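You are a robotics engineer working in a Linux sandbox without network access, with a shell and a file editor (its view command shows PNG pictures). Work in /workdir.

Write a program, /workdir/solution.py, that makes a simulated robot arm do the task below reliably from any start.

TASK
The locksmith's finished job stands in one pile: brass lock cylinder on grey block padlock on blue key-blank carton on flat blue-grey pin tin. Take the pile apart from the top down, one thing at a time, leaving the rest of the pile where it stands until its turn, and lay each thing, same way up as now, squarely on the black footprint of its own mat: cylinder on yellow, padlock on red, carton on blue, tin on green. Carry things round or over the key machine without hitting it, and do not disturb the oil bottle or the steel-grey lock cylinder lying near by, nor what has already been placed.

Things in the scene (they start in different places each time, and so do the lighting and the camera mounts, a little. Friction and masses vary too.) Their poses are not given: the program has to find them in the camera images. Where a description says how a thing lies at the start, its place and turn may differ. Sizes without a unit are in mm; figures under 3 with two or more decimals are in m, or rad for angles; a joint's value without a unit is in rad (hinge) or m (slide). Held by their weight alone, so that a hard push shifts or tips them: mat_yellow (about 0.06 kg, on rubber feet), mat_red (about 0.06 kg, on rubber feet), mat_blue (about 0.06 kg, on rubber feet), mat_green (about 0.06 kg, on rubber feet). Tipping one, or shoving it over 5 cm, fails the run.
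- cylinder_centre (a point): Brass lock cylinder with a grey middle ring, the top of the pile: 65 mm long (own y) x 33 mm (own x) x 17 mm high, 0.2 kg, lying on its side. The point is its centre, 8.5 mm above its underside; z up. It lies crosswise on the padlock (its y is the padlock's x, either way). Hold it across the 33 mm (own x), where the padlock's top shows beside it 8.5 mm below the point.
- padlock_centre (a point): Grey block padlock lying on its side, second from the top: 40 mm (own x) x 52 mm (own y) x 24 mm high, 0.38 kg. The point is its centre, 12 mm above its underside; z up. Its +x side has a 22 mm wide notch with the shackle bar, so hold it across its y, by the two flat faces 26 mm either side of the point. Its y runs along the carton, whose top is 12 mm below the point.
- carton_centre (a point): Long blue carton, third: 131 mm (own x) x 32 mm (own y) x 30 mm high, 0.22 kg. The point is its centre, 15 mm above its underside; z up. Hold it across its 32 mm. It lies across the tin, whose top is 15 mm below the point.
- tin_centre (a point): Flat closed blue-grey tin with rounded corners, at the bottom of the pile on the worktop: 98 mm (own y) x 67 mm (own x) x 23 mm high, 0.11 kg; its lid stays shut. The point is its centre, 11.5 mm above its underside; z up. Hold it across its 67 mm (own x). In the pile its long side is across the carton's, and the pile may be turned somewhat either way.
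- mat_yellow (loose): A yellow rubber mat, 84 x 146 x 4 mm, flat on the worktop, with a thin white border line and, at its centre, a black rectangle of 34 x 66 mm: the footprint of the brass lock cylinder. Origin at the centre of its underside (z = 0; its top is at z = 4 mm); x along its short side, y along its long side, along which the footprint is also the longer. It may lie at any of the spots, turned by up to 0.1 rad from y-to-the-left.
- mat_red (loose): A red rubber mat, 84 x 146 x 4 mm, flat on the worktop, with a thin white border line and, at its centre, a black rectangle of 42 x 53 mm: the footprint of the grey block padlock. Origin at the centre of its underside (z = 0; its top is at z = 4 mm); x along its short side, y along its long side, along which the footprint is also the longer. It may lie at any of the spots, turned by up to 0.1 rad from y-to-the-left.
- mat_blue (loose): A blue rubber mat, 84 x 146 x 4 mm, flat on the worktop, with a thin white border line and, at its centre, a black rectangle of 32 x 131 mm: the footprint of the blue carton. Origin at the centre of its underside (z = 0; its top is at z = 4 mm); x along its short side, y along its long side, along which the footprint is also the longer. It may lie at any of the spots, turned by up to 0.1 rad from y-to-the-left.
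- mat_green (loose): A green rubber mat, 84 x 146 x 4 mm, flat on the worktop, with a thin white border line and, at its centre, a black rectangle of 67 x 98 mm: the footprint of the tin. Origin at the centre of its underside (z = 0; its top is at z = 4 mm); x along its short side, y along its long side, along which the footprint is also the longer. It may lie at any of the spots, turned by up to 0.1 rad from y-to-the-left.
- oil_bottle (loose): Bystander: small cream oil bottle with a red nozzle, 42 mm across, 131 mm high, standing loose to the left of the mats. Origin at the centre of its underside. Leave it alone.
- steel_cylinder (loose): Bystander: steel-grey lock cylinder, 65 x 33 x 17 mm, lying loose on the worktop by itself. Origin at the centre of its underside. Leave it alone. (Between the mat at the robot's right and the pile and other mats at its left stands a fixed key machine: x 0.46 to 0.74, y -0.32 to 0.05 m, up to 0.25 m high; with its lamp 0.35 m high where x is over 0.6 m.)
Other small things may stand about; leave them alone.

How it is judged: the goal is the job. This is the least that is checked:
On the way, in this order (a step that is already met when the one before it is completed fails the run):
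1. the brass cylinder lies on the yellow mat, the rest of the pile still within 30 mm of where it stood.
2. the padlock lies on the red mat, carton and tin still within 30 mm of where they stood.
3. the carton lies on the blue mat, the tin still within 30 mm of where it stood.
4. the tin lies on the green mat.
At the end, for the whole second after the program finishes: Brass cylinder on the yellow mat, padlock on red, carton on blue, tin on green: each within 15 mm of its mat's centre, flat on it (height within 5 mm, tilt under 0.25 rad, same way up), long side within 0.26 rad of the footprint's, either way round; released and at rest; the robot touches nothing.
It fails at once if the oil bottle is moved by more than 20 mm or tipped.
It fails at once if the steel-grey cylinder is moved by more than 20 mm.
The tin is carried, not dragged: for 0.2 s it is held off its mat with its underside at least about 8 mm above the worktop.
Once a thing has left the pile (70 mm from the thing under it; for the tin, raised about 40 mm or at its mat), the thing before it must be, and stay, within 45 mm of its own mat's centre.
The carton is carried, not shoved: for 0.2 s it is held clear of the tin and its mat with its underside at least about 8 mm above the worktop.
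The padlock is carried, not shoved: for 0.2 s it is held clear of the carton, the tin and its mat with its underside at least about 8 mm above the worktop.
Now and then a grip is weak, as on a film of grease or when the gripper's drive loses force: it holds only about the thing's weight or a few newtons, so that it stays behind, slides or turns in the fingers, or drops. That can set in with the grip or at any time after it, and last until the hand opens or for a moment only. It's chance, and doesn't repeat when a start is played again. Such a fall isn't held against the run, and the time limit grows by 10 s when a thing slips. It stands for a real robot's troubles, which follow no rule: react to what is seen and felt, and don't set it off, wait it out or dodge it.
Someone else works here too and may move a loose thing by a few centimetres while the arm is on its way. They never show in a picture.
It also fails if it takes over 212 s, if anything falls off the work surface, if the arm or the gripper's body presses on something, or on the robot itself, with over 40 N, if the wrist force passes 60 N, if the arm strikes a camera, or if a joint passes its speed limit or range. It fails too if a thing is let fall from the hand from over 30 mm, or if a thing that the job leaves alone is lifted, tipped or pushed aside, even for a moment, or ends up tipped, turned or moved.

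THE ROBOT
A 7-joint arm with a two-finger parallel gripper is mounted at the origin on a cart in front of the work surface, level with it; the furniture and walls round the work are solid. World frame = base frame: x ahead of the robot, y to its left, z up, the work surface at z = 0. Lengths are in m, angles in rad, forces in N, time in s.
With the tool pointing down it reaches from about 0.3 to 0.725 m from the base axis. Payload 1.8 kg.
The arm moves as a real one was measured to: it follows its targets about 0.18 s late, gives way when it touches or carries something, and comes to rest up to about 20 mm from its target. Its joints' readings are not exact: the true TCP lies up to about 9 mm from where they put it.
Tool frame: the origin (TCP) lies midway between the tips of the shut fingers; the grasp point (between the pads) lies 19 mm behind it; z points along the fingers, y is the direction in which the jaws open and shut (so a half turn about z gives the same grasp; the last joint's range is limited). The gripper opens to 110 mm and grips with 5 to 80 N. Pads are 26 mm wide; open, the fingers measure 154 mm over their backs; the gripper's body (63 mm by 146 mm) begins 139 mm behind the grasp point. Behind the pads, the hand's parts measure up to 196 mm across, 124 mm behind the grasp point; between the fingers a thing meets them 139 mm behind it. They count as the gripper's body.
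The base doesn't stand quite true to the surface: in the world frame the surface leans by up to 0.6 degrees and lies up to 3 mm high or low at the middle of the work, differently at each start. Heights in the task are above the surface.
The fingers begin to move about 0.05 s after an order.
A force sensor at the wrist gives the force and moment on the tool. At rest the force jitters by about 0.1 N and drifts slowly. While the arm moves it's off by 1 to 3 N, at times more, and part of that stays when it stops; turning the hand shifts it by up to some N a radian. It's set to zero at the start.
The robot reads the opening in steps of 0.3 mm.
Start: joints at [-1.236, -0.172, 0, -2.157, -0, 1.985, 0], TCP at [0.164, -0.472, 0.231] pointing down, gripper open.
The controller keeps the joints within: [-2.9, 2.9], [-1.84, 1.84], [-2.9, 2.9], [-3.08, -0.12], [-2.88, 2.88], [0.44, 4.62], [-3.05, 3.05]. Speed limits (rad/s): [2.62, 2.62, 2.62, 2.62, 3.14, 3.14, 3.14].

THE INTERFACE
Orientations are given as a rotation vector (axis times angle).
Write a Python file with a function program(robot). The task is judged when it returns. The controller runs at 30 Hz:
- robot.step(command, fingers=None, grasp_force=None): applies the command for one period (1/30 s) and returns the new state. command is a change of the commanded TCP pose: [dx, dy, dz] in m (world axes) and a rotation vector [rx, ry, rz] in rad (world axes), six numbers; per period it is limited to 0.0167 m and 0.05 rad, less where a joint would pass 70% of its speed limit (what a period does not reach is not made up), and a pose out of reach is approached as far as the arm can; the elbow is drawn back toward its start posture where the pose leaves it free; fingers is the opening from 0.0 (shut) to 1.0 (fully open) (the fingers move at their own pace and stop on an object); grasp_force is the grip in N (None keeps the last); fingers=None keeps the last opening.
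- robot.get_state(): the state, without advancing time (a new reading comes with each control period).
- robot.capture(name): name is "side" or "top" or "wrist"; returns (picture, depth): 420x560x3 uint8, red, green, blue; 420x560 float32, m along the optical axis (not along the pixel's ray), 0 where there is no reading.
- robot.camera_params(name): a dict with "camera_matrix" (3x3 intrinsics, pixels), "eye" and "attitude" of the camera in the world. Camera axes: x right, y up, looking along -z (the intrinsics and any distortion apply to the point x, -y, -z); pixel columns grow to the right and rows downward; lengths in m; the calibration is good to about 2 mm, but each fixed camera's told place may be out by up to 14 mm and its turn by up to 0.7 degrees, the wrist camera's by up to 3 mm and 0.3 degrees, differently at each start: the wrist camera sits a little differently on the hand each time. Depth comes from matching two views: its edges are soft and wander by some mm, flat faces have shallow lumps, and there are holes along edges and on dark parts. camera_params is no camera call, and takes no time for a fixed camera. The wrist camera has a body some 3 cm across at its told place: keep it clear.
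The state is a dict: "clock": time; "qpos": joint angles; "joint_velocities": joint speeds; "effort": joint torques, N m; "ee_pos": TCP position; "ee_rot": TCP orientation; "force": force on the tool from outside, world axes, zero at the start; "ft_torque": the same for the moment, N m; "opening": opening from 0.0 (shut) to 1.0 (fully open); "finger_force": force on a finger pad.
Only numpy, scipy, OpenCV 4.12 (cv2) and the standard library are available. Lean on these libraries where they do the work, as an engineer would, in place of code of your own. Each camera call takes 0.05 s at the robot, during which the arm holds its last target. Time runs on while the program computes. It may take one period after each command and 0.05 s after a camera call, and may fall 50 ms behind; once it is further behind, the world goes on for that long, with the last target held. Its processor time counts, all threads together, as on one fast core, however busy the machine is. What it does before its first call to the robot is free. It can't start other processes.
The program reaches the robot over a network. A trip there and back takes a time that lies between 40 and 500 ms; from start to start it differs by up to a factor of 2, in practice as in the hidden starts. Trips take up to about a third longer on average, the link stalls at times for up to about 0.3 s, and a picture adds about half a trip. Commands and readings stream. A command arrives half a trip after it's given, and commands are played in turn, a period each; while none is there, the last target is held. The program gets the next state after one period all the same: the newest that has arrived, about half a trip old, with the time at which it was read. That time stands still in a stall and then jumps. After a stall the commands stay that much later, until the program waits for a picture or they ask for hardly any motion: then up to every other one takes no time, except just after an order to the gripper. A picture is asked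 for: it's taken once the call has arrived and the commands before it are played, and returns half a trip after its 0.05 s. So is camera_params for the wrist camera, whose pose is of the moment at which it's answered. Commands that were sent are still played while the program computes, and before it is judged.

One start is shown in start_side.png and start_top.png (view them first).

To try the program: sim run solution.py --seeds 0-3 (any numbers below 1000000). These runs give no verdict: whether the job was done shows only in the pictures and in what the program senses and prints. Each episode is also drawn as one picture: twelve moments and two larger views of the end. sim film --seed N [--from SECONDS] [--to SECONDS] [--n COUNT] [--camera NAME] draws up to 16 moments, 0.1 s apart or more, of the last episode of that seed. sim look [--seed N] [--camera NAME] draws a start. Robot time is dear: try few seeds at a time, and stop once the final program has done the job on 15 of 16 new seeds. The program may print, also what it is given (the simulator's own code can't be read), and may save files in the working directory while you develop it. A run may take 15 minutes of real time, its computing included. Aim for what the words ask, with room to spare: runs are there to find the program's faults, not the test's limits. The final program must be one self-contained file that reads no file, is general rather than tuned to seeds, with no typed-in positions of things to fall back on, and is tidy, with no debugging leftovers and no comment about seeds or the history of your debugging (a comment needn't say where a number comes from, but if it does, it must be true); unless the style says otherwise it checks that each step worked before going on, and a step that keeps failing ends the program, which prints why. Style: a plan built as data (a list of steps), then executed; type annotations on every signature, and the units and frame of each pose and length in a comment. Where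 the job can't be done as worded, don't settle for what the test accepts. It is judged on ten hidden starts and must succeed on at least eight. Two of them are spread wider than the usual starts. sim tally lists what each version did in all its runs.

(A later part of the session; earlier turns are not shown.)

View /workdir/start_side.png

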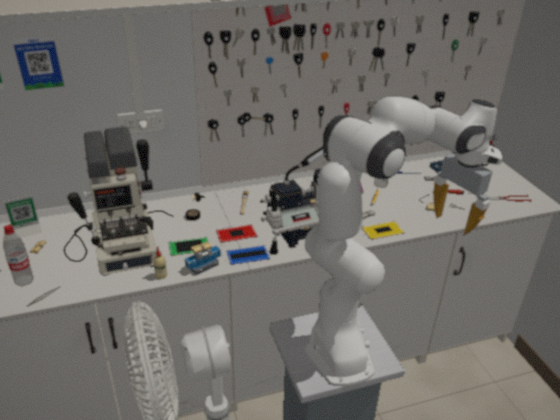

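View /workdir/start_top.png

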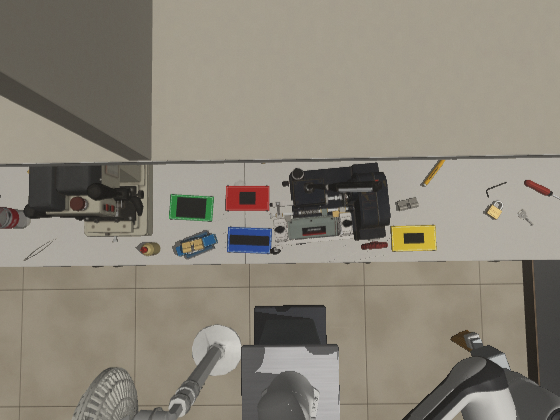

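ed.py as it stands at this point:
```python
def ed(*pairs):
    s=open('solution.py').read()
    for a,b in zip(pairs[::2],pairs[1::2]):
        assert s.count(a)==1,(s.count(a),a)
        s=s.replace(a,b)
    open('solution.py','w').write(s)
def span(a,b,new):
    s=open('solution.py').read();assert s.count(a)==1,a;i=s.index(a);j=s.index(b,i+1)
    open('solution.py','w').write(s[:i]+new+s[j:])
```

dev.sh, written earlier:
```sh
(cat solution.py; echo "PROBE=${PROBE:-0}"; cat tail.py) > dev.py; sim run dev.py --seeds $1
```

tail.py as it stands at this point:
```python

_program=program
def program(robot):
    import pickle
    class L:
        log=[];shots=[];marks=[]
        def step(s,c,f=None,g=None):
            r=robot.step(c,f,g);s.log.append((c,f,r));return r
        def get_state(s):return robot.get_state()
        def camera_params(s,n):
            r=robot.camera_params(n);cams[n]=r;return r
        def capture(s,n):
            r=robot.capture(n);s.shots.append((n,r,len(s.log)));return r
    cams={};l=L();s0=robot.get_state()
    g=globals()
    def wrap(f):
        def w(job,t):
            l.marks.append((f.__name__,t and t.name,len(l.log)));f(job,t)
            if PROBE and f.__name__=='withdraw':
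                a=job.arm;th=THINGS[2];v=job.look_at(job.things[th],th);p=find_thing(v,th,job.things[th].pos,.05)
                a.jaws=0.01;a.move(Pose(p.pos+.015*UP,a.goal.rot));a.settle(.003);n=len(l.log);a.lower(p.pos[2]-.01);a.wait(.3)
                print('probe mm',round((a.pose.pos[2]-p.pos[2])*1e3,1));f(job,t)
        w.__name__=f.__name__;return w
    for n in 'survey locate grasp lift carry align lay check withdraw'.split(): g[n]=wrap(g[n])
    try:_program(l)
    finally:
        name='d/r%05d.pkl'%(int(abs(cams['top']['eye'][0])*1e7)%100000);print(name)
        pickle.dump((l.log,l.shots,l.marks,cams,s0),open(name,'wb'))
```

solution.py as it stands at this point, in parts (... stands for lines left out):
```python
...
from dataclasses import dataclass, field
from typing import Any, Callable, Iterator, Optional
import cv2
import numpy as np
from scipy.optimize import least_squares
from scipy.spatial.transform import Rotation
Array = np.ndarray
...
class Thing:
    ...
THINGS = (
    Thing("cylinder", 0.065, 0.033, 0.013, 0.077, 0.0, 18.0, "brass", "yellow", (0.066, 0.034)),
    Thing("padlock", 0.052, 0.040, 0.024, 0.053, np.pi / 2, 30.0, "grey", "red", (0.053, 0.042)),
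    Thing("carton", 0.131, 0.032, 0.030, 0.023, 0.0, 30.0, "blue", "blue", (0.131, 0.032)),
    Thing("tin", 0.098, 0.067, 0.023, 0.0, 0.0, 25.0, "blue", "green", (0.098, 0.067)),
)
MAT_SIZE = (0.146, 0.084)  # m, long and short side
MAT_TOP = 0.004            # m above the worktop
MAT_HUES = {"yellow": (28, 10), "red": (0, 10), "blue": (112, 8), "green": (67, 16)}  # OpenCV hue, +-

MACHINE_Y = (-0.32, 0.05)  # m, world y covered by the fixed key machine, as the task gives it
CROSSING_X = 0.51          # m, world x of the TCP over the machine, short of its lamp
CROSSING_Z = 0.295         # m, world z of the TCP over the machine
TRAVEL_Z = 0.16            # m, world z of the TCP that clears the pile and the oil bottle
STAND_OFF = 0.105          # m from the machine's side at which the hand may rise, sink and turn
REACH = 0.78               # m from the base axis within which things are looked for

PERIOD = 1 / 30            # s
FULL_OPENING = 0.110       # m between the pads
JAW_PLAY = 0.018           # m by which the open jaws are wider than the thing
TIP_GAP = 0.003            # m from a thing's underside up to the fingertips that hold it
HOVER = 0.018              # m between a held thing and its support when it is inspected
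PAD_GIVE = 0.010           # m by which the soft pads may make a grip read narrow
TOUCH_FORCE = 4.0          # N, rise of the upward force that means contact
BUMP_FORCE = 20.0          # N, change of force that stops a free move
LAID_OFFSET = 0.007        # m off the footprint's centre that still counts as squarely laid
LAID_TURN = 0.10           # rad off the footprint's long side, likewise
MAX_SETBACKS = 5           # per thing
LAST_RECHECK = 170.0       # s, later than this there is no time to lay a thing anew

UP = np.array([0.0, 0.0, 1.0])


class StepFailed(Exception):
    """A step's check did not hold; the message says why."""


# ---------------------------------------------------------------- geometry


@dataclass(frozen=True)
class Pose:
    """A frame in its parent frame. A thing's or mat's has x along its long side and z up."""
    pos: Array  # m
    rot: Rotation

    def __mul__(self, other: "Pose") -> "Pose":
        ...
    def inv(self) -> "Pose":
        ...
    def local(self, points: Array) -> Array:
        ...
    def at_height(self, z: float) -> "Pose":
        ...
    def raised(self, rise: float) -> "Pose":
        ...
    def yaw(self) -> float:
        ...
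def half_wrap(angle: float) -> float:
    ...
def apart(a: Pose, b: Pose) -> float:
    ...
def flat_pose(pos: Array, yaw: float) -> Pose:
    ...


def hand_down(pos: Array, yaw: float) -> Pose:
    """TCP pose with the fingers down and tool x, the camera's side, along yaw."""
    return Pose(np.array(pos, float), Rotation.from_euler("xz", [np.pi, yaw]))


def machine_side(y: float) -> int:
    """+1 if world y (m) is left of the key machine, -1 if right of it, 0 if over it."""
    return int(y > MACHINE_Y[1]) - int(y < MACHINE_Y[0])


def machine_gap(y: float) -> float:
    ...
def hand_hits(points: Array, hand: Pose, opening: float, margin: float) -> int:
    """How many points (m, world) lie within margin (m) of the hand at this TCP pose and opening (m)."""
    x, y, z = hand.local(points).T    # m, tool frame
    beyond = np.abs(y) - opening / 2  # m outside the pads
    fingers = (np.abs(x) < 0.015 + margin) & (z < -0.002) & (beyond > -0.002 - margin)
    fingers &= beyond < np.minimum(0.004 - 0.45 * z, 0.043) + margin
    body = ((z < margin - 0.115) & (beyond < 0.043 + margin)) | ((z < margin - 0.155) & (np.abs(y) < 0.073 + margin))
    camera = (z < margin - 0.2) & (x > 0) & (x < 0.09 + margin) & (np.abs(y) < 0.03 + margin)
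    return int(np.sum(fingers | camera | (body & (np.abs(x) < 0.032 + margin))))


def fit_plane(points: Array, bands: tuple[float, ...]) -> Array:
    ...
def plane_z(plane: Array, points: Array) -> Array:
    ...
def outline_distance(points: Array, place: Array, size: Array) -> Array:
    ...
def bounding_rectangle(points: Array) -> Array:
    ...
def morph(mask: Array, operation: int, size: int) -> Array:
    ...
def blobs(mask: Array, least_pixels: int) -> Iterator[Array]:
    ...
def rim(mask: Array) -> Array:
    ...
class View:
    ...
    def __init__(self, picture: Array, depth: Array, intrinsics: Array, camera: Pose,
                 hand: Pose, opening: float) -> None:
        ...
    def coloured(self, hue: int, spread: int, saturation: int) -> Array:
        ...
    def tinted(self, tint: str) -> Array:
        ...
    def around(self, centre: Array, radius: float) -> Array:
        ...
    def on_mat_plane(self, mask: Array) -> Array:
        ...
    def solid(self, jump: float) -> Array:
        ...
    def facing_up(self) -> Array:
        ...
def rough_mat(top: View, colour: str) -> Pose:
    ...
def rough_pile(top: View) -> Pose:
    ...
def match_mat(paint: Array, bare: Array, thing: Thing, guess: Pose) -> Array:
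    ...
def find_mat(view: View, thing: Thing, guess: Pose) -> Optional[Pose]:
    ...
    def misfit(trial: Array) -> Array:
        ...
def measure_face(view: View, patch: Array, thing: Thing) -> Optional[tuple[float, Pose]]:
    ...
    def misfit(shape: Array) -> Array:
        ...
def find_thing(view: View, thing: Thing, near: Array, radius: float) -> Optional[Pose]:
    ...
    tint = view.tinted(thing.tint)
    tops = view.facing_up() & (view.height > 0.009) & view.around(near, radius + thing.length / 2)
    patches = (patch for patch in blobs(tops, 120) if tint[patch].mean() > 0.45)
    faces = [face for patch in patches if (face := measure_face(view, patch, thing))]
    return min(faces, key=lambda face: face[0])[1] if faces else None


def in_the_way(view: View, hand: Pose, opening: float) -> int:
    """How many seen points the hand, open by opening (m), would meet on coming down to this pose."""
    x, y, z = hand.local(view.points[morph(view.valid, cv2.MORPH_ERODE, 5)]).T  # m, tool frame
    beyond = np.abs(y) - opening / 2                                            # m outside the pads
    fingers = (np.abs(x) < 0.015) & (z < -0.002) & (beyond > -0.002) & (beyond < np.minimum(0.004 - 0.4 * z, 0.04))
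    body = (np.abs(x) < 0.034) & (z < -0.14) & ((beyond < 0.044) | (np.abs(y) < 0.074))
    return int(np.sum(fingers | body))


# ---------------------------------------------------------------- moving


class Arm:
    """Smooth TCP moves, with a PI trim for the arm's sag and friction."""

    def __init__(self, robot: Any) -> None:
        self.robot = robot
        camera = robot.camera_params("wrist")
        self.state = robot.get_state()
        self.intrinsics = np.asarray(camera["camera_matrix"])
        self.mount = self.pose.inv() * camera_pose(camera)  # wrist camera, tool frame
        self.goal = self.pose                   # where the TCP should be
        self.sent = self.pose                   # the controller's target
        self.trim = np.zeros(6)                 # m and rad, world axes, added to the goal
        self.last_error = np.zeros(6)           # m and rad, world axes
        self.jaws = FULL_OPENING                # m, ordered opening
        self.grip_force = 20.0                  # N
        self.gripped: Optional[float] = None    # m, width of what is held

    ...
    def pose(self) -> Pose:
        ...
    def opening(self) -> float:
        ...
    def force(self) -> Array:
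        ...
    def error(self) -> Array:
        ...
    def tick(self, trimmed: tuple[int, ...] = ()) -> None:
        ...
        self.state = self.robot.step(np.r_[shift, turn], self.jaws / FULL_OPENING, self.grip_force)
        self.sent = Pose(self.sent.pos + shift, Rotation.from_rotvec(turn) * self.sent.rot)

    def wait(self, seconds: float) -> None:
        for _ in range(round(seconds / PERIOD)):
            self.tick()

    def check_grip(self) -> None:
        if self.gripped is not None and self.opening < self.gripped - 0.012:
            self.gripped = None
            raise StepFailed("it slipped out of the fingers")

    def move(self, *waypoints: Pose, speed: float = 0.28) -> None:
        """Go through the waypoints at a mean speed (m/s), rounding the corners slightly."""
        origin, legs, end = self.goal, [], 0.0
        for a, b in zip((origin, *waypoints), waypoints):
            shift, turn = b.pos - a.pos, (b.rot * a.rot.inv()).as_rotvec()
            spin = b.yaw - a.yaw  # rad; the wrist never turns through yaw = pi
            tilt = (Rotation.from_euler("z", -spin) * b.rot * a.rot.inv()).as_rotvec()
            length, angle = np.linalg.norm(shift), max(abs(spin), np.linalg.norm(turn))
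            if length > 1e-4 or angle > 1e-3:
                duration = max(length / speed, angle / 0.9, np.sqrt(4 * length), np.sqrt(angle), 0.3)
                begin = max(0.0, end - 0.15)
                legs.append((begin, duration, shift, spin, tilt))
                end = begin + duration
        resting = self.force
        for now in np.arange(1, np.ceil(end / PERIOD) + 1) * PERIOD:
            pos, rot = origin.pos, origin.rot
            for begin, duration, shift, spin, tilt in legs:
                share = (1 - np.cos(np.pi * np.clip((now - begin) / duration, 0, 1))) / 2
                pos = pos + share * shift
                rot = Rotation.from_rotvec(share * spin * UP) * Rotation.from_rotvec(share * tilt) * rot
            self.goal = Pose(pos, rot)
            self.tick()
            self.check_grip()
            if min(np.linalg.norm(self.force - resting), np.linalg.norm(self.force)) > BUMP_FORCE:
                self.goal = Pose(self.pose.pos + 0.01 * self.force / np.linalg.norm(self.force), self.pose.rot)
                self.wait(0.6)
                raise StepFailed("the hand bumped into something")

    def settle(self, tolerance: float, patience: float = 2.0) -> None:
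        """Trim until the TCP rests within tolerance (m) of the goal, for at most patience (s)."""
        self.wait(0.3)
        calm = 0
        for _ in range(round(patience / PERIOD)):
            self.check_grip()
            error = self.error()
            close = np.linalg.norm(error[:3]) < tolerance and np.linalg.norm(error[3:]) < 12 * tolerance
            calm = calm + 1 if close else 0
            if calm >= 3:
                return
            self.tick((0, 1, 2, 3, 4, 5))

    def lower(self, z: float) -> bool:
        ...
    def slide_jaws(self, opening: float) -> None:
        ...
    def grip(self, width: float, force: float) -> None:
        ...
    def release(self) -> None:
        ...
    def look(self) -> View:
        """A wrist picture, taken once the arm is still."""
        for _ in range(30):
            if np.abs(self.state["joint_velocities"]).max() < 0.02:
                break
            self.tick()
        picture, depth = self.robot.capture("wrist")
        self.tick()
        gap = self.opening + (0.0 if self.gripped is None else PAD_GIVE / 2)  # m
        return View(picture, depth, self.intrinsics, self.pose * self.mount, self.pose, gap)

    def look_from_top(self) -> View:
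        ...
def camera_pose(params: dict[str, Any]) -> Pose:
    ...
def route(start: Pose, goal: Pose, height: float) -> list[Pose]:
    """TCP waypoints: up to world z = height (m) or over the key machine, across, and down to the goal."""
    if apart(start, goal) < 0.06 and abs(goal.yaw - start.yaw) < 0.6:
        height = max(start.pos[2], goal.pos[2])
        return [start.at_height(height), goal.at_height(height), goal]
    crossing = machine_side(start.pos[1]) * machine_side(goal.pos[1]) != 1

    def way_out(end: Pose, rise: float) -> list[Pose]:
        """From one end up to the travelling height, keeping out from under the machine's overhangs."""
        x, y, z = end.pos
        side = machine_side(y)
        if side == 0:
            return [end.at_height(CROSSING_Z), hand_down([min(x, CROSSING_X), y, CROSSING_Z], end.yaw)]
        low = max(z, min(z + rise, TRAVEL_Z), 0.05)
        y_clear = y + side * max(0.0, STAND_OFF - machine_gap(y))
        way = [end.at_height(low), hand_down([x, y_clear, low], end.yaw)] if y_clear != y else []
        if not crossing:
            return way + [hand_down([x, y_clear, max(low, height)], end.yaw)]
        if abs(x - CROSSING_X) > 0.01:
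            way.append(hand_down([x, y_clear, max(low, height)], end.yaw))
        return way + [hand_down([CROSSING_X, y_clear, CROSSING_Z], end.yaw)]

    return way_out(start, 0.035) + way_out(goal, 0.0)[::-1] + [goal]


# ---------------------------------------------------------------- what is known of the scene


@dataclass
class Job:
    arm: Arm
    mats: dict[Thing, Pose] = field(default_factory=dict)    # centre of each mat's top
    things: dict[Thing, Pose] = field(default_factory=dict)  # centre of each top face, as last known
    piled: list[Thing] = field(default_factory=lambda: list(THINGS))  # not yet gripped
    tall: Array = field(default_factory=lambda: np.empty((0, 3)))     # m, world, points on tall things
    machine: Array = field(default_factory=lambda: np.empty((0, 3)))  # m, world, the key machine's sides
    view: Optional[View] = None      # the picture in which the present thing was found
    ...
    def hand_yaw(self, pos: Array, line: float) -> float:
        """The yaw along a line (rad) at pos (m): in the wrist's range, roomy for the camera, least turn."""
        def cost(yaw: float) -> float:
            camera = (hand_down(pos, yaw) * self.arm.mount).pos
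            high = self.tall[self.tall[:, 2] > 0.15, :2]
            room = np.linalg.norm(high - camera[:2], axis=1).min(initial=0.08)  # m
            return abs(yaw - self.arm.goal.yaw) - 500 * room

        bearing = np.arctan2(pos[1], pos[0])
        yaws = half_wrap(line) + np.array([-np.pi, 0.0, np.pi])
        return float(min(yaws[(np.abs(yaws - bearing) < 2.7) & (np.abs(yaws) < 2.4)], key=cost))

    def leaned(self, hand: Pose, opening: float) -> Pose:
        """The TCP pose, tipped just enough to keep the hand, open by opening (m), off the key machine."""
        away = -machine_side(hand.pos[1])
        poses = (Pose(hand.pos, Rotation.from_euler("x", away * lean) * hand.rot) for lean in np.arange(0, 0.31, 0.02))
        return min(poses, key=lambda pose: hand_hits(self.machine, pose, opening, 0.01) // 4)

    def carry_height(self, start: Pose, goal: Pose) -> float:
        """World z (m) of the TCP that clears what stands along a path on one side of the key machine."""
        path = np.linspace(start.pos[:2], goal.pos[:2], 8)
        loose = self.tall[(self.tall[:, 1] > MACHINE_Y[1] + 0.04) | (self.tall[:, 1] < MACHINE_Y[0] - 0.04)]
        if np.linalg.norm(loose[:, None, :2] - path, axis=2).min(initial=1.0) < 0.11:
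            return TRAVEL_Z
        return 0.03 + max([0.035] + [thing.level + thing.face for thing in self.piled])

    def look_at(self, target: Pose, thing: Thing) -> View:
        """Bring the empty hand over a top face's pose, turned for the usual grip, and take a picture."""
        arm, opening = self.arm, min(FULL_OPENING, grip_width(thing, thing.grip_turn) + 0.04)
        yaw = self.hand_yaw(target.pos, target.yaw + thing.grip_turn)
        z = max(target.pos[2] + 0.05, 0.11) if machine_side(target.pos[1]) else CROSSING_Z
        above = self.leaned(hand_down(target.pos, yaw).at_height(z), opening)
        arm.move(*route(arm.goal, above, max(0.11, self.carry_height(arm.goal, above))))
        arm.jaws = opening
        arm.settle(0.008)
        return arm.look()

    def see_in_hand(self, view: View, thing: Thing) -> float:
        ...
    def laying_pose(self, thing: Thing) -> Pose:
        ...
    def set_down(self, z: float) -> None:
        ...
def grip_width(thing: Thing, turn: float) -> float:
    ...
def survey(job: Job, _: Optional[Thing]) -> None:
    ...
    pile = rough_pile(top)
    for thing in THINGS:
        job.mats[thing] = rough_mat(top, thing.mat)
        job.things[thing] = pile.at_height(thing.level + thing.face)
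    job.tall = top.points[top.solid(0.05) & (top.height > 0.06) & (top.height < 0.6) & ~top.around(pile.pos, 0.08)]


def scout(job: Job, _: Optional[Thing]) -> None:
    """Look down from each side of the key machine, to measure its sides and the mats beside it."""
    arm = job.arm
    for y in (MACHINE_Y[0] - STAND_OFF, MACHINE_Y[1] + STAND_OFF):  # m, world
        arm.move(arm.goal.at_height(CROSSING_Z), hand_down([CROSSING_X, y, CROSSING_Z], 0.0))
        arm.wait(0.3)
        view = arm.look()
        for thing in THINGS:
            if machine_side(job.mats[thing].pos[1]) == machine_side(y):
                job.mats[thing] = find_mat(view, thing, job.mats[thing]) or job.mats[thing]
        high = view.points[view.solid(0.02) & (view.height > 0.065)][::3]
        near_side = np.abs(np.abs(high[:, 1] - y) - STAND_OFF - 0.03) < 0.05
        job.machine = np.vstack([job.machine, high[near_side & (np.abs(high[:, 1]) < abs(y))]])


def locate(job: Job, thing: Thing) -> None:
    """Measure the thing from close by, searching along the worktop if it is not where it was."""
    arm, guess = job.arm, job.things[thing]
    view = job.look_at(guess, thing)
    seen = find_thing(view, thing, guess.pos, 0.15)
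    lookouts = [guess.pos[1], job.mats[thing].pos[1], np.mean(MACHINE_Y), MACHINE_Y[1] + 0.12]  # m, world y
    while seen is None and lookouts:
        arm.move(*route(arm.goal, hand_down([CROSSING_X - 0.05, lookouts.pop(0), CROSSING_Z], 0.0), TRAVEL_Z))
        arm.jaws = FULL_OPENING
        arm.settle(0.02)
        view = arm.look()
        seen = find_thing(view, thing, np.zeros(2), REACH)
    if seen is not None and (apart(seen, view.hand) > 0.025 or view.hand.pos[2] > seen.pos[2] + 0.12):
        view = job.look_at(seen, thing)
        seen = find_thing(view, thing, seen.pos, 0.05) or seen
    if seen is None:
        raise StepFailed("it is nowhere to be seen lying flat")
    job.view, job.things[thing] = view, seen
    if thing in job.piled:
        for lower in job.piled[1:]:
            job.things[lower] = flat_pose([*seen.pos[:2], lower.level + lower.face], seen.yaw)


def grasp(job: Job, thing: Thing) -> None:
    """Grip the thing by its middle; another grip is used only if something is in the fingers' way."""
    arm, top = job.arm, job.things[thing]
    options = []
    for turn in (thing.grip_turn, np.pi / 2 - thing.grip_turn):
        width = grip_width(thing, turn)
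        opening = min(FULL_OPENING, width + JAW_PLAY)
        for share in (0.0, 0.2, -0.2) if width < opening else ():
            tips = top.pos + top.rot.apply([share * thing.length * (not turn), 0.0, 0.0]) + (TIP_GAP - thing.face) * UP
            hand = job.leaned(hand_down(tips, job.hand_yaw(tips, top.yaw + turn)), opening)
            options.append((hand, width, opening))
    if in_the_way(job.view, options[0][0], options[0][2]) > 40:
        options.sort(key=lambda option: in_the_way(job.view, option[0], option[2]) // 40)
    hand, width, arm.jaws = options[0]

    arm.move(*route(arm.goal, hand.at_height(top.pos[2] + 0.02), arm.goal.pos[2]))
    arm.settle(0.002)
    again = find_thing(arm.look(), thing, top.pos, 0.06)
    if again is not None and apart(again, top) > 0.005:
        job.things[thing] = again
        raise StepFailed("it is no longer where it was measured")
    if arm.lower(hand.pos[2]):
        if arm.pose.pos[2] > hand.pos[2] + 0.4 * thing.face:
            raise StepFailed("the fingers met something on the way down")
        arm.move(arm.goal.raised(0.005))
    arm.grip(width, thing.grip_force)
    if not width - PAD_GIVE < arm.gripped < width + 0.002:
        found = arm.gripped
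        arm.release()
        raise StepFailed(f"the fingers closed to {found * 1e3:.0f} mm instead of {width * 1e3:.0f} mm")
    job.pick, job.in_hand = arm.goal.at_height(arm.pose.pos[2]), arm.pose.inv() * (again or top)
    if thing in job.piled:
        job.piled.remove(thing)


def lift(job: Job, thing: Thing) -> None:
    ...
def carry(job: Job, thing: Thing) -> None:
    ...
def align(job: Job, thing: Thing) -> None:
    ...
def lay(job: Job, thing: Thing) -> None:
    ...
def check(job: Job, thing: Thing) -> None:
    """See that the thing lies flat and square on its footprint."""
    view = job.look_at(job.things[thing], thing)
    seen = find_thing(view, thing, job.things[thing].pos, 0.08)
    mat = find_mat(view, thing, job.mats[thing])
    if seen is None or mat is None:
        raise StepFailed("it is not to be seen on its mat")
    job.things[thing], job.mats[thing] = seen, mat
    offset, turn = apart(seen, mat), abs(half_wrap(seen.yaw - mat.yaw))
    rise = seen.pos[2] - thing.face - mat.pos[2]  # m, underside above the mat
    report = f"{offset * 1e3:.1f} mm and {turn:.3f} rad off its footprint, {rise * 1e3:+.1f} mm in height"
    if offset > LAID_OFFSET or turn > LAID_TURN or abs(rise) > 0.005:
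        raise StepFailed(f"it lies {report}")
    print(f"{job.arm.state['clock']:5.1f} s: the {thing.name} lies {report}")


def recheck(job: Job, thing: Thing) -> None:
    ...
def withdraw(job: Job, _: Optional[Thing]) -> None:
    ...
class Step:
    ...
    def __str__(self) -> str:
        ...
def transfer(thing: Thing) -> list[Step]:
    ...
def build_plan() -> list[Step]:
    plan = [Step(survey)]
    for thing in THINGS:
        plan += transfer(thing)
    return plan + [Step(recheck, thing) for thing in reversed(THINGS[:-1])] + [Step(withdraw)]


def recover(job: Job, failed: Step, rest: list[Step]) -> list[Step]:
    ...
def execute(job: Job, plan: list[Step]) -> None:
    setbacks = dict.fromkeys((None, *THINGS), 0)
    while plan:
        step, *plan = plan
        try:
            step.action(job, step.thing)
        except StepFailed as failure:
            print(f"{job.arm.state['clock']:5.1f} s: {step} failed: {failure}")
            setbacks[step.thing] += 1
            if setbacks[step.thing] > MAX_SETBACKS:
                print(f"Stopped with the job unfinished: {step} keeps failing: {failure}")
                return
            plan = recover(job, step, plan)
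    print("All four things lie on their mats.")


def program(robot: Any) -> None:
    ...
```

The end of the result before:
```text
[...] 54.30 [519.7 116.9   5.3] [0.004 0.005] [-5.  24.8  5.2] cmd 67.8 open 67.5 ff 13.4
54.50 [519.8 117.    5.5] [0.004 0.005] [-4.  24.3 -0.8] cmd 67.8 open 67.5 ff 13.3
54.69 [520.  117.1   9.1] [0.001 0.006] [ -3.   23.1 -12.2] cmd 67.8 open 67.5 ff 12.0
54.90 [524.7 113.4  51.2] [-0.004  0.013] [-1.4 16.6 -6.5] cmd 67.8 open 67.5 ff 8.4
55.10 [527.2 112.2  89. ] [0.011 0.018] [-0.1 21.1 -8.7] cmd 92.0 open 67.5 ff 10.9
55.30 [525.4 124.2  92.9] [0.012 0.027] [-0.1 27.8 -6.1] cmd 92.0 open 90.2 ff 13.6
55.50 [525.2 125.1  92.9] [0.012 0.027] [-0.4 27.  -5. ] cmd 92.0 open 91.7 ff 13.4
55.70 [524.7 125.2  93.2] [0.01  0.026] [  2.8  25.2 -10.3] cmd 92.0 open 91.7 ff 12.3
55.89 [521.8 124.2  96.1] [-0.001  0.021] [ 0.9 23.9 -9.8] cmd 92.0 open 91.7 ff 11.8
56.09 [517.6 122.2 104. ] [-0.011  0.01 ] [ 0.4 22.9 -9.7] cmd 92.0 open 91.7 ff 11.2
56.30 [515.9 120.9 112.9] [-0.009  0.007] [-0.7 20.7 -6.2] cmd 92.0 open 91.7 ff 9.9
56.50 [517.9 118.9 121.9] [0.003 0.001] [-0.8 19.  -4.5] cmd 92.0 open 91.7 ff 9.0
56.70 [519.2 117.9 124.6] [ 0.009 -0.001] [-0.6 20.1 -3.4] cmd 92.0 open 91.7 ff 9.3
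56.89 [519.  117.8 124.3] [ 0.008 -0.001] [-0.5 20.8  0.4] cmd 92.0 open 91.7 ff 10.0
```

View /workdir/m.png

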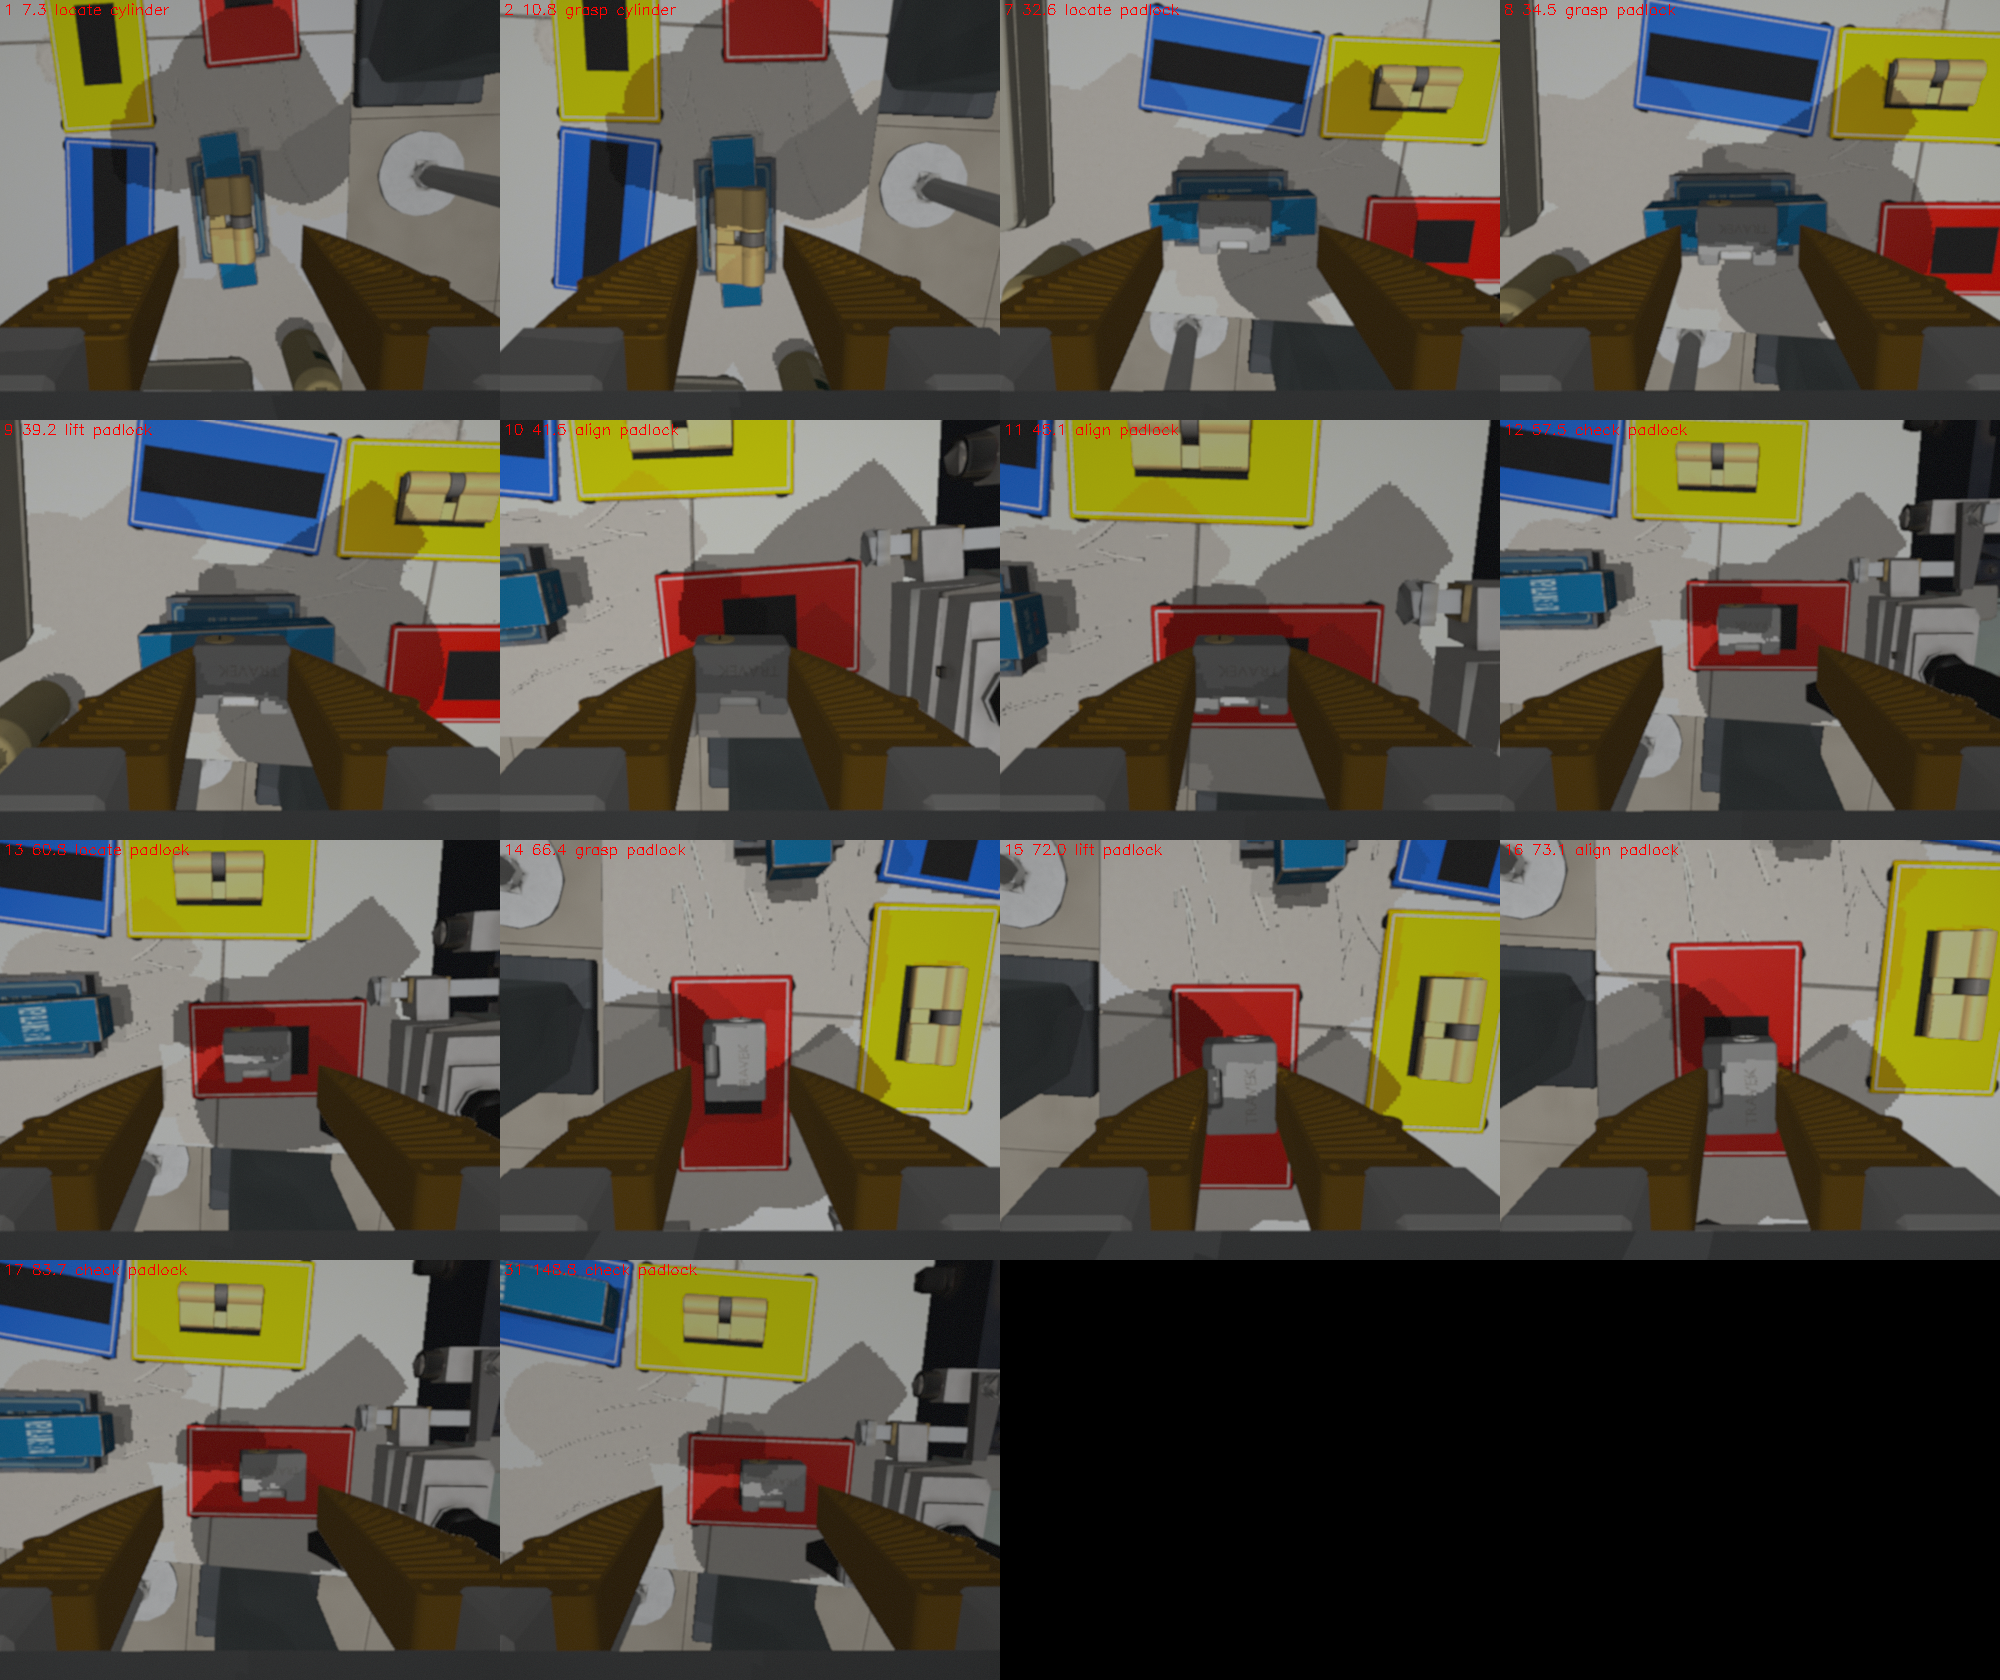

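```bash
cd /workdir; python3 - <<'E'
from ed import *
ed('''CROSSING_X = 0.51 ''','''MACHINE_SIDES = np.array([(x, y, z) for x in np.linspace(0.46, 0.74, 29) for y in MACHINE_Y
                          for z in np.linspace(0.02, 0.25, 24)])  # m, world, points on its two sides
CROSSING_X = 0.51 ''',
'BUMP_FORCE = 20.0          # N, change of force that stops a free move','BUMP_FORCE = 12.0          # N, change of force that stops a move\nEASY_LEAN = 0.17           # rad, most that the hand should lean when it takes or lays a thing',
'''    machine: Array = field(default_factory=lambda: np.empty((0, 3)))  # m, world, the key machine's sides
''','''    margin: float = 0.003            # m, kept between the hand and the key machine's box
''',
'hand_hits(self.machine, pose, opening, 0.01) // 4','hand_hits(MACHINE_SIDES, pose, opening, self.margin)',
'''            high = self.tall[self.tall[:, 2] > 0.15, :2]
''','',
'''        bearing = np.arctan2''','''        high = np.vstack([self.tall[self.tall[:, 2] > 0.15], MACHINE_SIDES])[:, :2]
        bearing = np.arctan2''',
'np.minimum(0.004 - 0.45 * z, 0.043)','np.minimum(0.004 - 0.42 * z, 0.038)',
'plan = [Step(survey)]','plan = [Step(survey), Step(scout)]',
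'''class StepFailed(Exception):
    """A step's check did not hold; the message says why."""
''','''class StepFailed(Exception):
    """A step's check did not hold; the message says why."""


class Bumped(StepFailed):
    """The hand met something that it should have passed."""
''',
'''    def look_at(''','''    def cramped(self, thing: Thing, turn: float, place: Pose) -> bool:
        """Whether the key machine leaves too little room for this grip on the thing lying at place."""
        hand = hand_down(place.pos, self.hand_yaw(place.pos, place.yaw + turn))
        leaned = self.leaned(hand, grip_width(thing, turn) + JAW_PLAY)
        return bool((leaned.rot * hand.rot.inv()).magnitude() > EASY_LEAN)

    def grip_turns(self, thing: Thing) -> list[float]:
        """The turns (rad) at which the jaws span the thing: the usual one first, unless it has no room."""
        turns = [turn for turn in (thing.grip_turn, np.pi / 2 - thing.grip_turn)
                 if grip_width(thing, turn) < FULL_OPENING]
        places = self.things[thing], self.mats[thing]
        return sorted(turns, key=lambda turn: any(self.cramped(thing, turn, place) for place in places))

    def look_at(''')
span('    def look_at(','        z = max(target','''    def look_at(self, thing: Thing) -> View:
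        """Bring the empty hand over the thing's last known place, turned to grip it, and take a picture."""
        arm, target, turn = self.arm, self.things[thing], self.grip_turns(thing)[0]
        opening = min(FULL_OPENING, grip_width(thing, turn) + 0.03)
        yaw = self.hand_yaw(target.pos, target.yaw + turn)
''')
span('def in_the_way','# ---------------------------------------------------------------- moving','')
span('def scout(','def locate','''def scout(job: Job, _: Optional[Thing]) -> None:
    """On the way in, look down on each side of the key machine to correct the top camera's places."""
    arm = job.arm
    for y in (MACHINE_Y[0] - STAND_OFF, MACHINE_Y[1] + STAND_OFF):  # m, world
        arm.move(arm.goal.at_height(CROSSING_Z), lookout(y))
        arm.wait(0.3)
        view, shifts = arm.look(), []
        for thing, rough in job.mats.items():
            if machine_side(rough.pos[1]) == machine_side(y) and (mat := find_mat(view, thing, rough)):
                job.mats[thing] = mat
                shifts.append((mat.pos - rough.pos) * [1.0, 1.0, 0.0])
        if shifts:
            shift = np.median(shifts, axis=0)  # m, world
            job.tall[job.tall[:, 1] * y > 0] += shift
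            for thing, rough in job.things.items():
                if machine_side(rough.pos[1]) == machine_side(y):
                    job.things[thing] = Pose(rough.pos + shift, rough.rot)


''')
span('def locate(','    if thing in job.piled:\n        for','''def locate(job: Job, thing: Thing) -> None:
    """Measure the thing from close by, searching along the worktop if it is not where it was."""
    arm, guess = job.arm, job.things[thing]
    view = job.look_at(thing)
    seen = find_thing(view, thing, guess.pos, 0.15)
    places = [guess.pos[1], job.mats[thing].pos[1], np.mean(MACHINE_Y), MACHINE_Y[1] + STAND_OFF]  # m, world y
    while seen is None and places:
        arm.move(*route(arm.goal, lookout(places.pop(0)), TRAVEL_Z))
        arm.jaws = FULL_OPENING
        arm.wait(0.5)
        view = arm.look()
        seen = find_thing(view, thing, np.zeros(2), REACH)
    if seen is None:
        raise StepFailed("it is nowhere to be seen lying flat")
    if apart(seen, view.hand) > 0.025 or view.hand.pos[2] > seen.pos[2] + 0.12:
        job.things[thing] = seen
        view = job.look_at(thing)
        seen = find_thing(view, thing, seen.pos, 0.05) or seen
    job.view, job.things[thing] = view, seen
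''')
span('    options = []','    arm.move(*route(arm.goal, hand.at_h','''    around = job.view.points[job.view.solid(0.008) & job.view.around(top.pos, 0.13)]
    options = []
    for turn in job.grip_turns(thing):
        width = grip_width(thing, turn)
        opening = min(FULL_OPENING, width + JAW_PLAY)
        for share in (0.0,) if turn else (0.0, 0.2, -0.2):
            tips = top.pos + top.rot.apply([share * thing.length, 0.0, 0.0]) + (TIP_GAP - thing.face) * UP
            hand = job.leaned(hand_down(tips, job.hand_yaw(tips, top.yaw + turn)), opening)
            options.append((hand_hits(around, hand.raised(0.006), opening, 0.0) // 40, hand, width, opening))
    _, hand, width, arm.jaws = min(options, key=lambda option: option[0])

''')
ed('job.look_at(job.things[thing], thing)','job.look_at(thing)',
'''def machine_side(''','''def lookout(y: float) -> Pose:
    """TCP pose at world y (m), higher than the key machine, from which the worktop's depth is in view."""
    return hand_down([CROSSING_X - 0.04, y, CROSSING_Z], 0.0)


def machine_side(''',
'''            self.check_grip()
            if min(np.linalg.norm(self.force - resting), np.linalg.norm(self.force)) > BUMP_FORCE:
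                self.goal = Pose(self.pose.pos + 0.01 * self.force / np.linalg.norm(self.force), self.pose.rot)
                self.wait(0.6)
                raise StepFailed("the hand bumped into something")
''','''            self.watch()
''','''        resting = self.force
''','',
'''    def check_grip(self) -> None:
''','''    def watch(self) -> None:
        """Break off if the held thing is gone, or, after yielding, if something pushes on the hand."""
''',
'''            raise StepFailed("it slipped out of the fingers")
''','''            raise StepFailed("it slipped out of the fingers")
        push = self.force - self.usual_force  # N, world axes
        strength = np.linalg.norm(push)
        self.usual_force += push * min(1.0, 2.0 * PERIOD / max(strength, 1e-6))
        self.pushed = self.pushed + 1 if strength > BUMP_FORCE else 0
        if self.pushed >= 2:
            self.goal = Pose(self.pose.pos + 0.008 * push / strength, self.pose.rot)
            self.trim, self.pushed = np.zeros(6), 0
            self.wait(0.7)
            raise Bumped("the hand bumped into something")
''',
'''        self.jaws = FULL_OPENING                # m, ordered''','''        self.usual_force = self.force           # N, world axes, slowly follows the sensor's offset
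        self.pushed = 0                         # periods for which the force has been too high
        self.jaws = FULL_OPENING                # m, ordered''',
'''            plan = recover(job, step, plan)''','''            if isinstance(failure, Bumped):
                job.margin += 0.005
            plan = recover(job, step, plan)''',
'''        for _ in range(30):
            if np.abs''','''        for _ in range(24):
            if np.abs''')
s=open('solution.py').read().replace('self.check_grip()','self.watch()');open('solution.py','w').write(s)
s=open('tail.py').read().replace("job.look_at(job.things[th],th)","job.look_at(th)").replace("survey locate","survey scout locate");open('tail.py','w').write(s)
E
bash dev.sh 22,43,20,55
```

```text
seed 22: ran (120.57 s, 0.08 s of it while the program computed)
  peaks (forces smoothed over 0.04 s; joint_speed as a share of its limit): {'wrist_N': 5.95, 'joint_speed': 0.52}
  printed:
     33.8 s: the cylinder lies 1.3 mm and 0.004 rad off its footprint, +0.8 mm in height
     54.4 s: the padlock lies 1.7 mm and 0.022 rad off its footprint, +0.6 mm in height
     80.5 s: the carton lies 0.8 mm and 0.003 rad off its footprint, +1.3 mm in height
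    104.5 s: the tin lies 0.3 mm and 0.000 rad off its footprint, +1.4 mm in height
    110.8 s: the carton lies 0.7 mm and 0.005 rad off its footprint, +1.3 mm in height
    115.9 s: the padlock lies 2.1 mm and 0.046 rad off its footprint, +0.6 mm in height
    118.3 s: the cylinder lies 1.8 mm and 0.002 rad off its footprint, +0.8 mm in height
    All four things lie on their mats.
    d/r53843.pkl
seed 43: ran (66.5 s, 0.1 s of it while the program computed)
  peaks (forces smoothed over 0.04 s; joint_speed as a share of its limit): {'wrist_N': 41.19, 'joint_speed': 0.57}
  printed:
     34.4 s: the cylinder lies 1.1 mm and 0.002 rad off its footprint, +0.8 mm in height
     57.2 s: check padlock failed: the hand bumped into something
     58.8 s: locate padlock failed: the hand bumped into something
     60.4 s: locate padlock failed: the hand bumped into something
     61.9 s: locate padlock failed: the hand bumped into something
     63.5 s: locate padlock failed: the hand bumped into something
     65.0 s: locate padlock failed: the hand bumped into something
    Stopped with the job unfinished: locate padlock keeps failing: the hand bumped into something
    d/r08746.pkl
seed 20: ran (123.12 s, 0.09 s of it while the program computed)
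  peaks (forces smoothed over 0.04 s; joint_speed as a share of its limit): {'wrist_N': 6.77, 'joint_speed': 0.55}; upsets: ['mat_yellow was moved 26 mm at 8.8 s']
  printed:
     30.9 s: the cylinder lies 1.6 mm and 0.008 rad off its footprint, +0.7 mm in height
     54.9 s: the padlock lies 1.2 mm and 0.008 rad off its footprint, +0.8 mm in height
     81.0 s: the carton lies 0.2 mm and 0.006 rad off its footprint, +1.4 mm in height
    104.4 s: the tin lies 0.4 mm and 0.002 rad off its footprint, +1.5 mm in height
    110.7 s: the carton lies 0.4 mm and 0.007 rad off its footprint, +1.4 mm in height
    117.7 s: the padlock lies 1.1 mm and 0.005 rad off its footprint, +0.7 mm in height
    120.9 s: the cylinder lies 1.1 mm and 0.017 rad off its footprint, +0.7 mm in height
    All four things lie on their mats.
    d/r08020.pkl
seed 55: ran (120.84 s, 0.13 s of it while the program computed)
  peaks (forces smoothed over 0.04 s; joint_speed as a share of its limit): {'wrist_N': 5.14, 'joint_speed': 0.56}; upsets: ['mat_yellow was moved 21 mm at 8.6 s']
  printed:
     29.2 s: the cylinder lies 2.3 mm and 0.016 rad off its footprint, +0.8 mm in height
     49.9 s: the padlock lies 0.5 mm and 0.012 rad off its footprint, +0.6 mm in height
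     76.4 s: the carton lies 0.5 mm and 0.008 rad off its footprint, +1.3 mm in height
    102.8 s: the tin lies 2.6 mm and 0.003 rad off its footprint, +1.4 mm in height
    108.9 s: the carton lies 1.5 mm and 0.015 rad off its footprint, +1.2 mm in height
    114.4 s: the padlock lies 0.4 mm and 0.017 rad off its footprint, +0.6 mm in height
    118.6 s: the cylinder lies 2.5 mm and 0.010 rad off its footprint, +0.8 mm in height
    All four things lie on their mats.
    d/r76440.pkl
seed 20 drawn, picture: /workdir/pics/film_11_20.png
seed 22 drawn, picture: /workdir/pics/film_11_22.png
seed 43 drawn, picture: /workdir/pics/film_11_43.png
seed 55 drawn, picture: /workdir/pics/film_11_55.png
4 run
```

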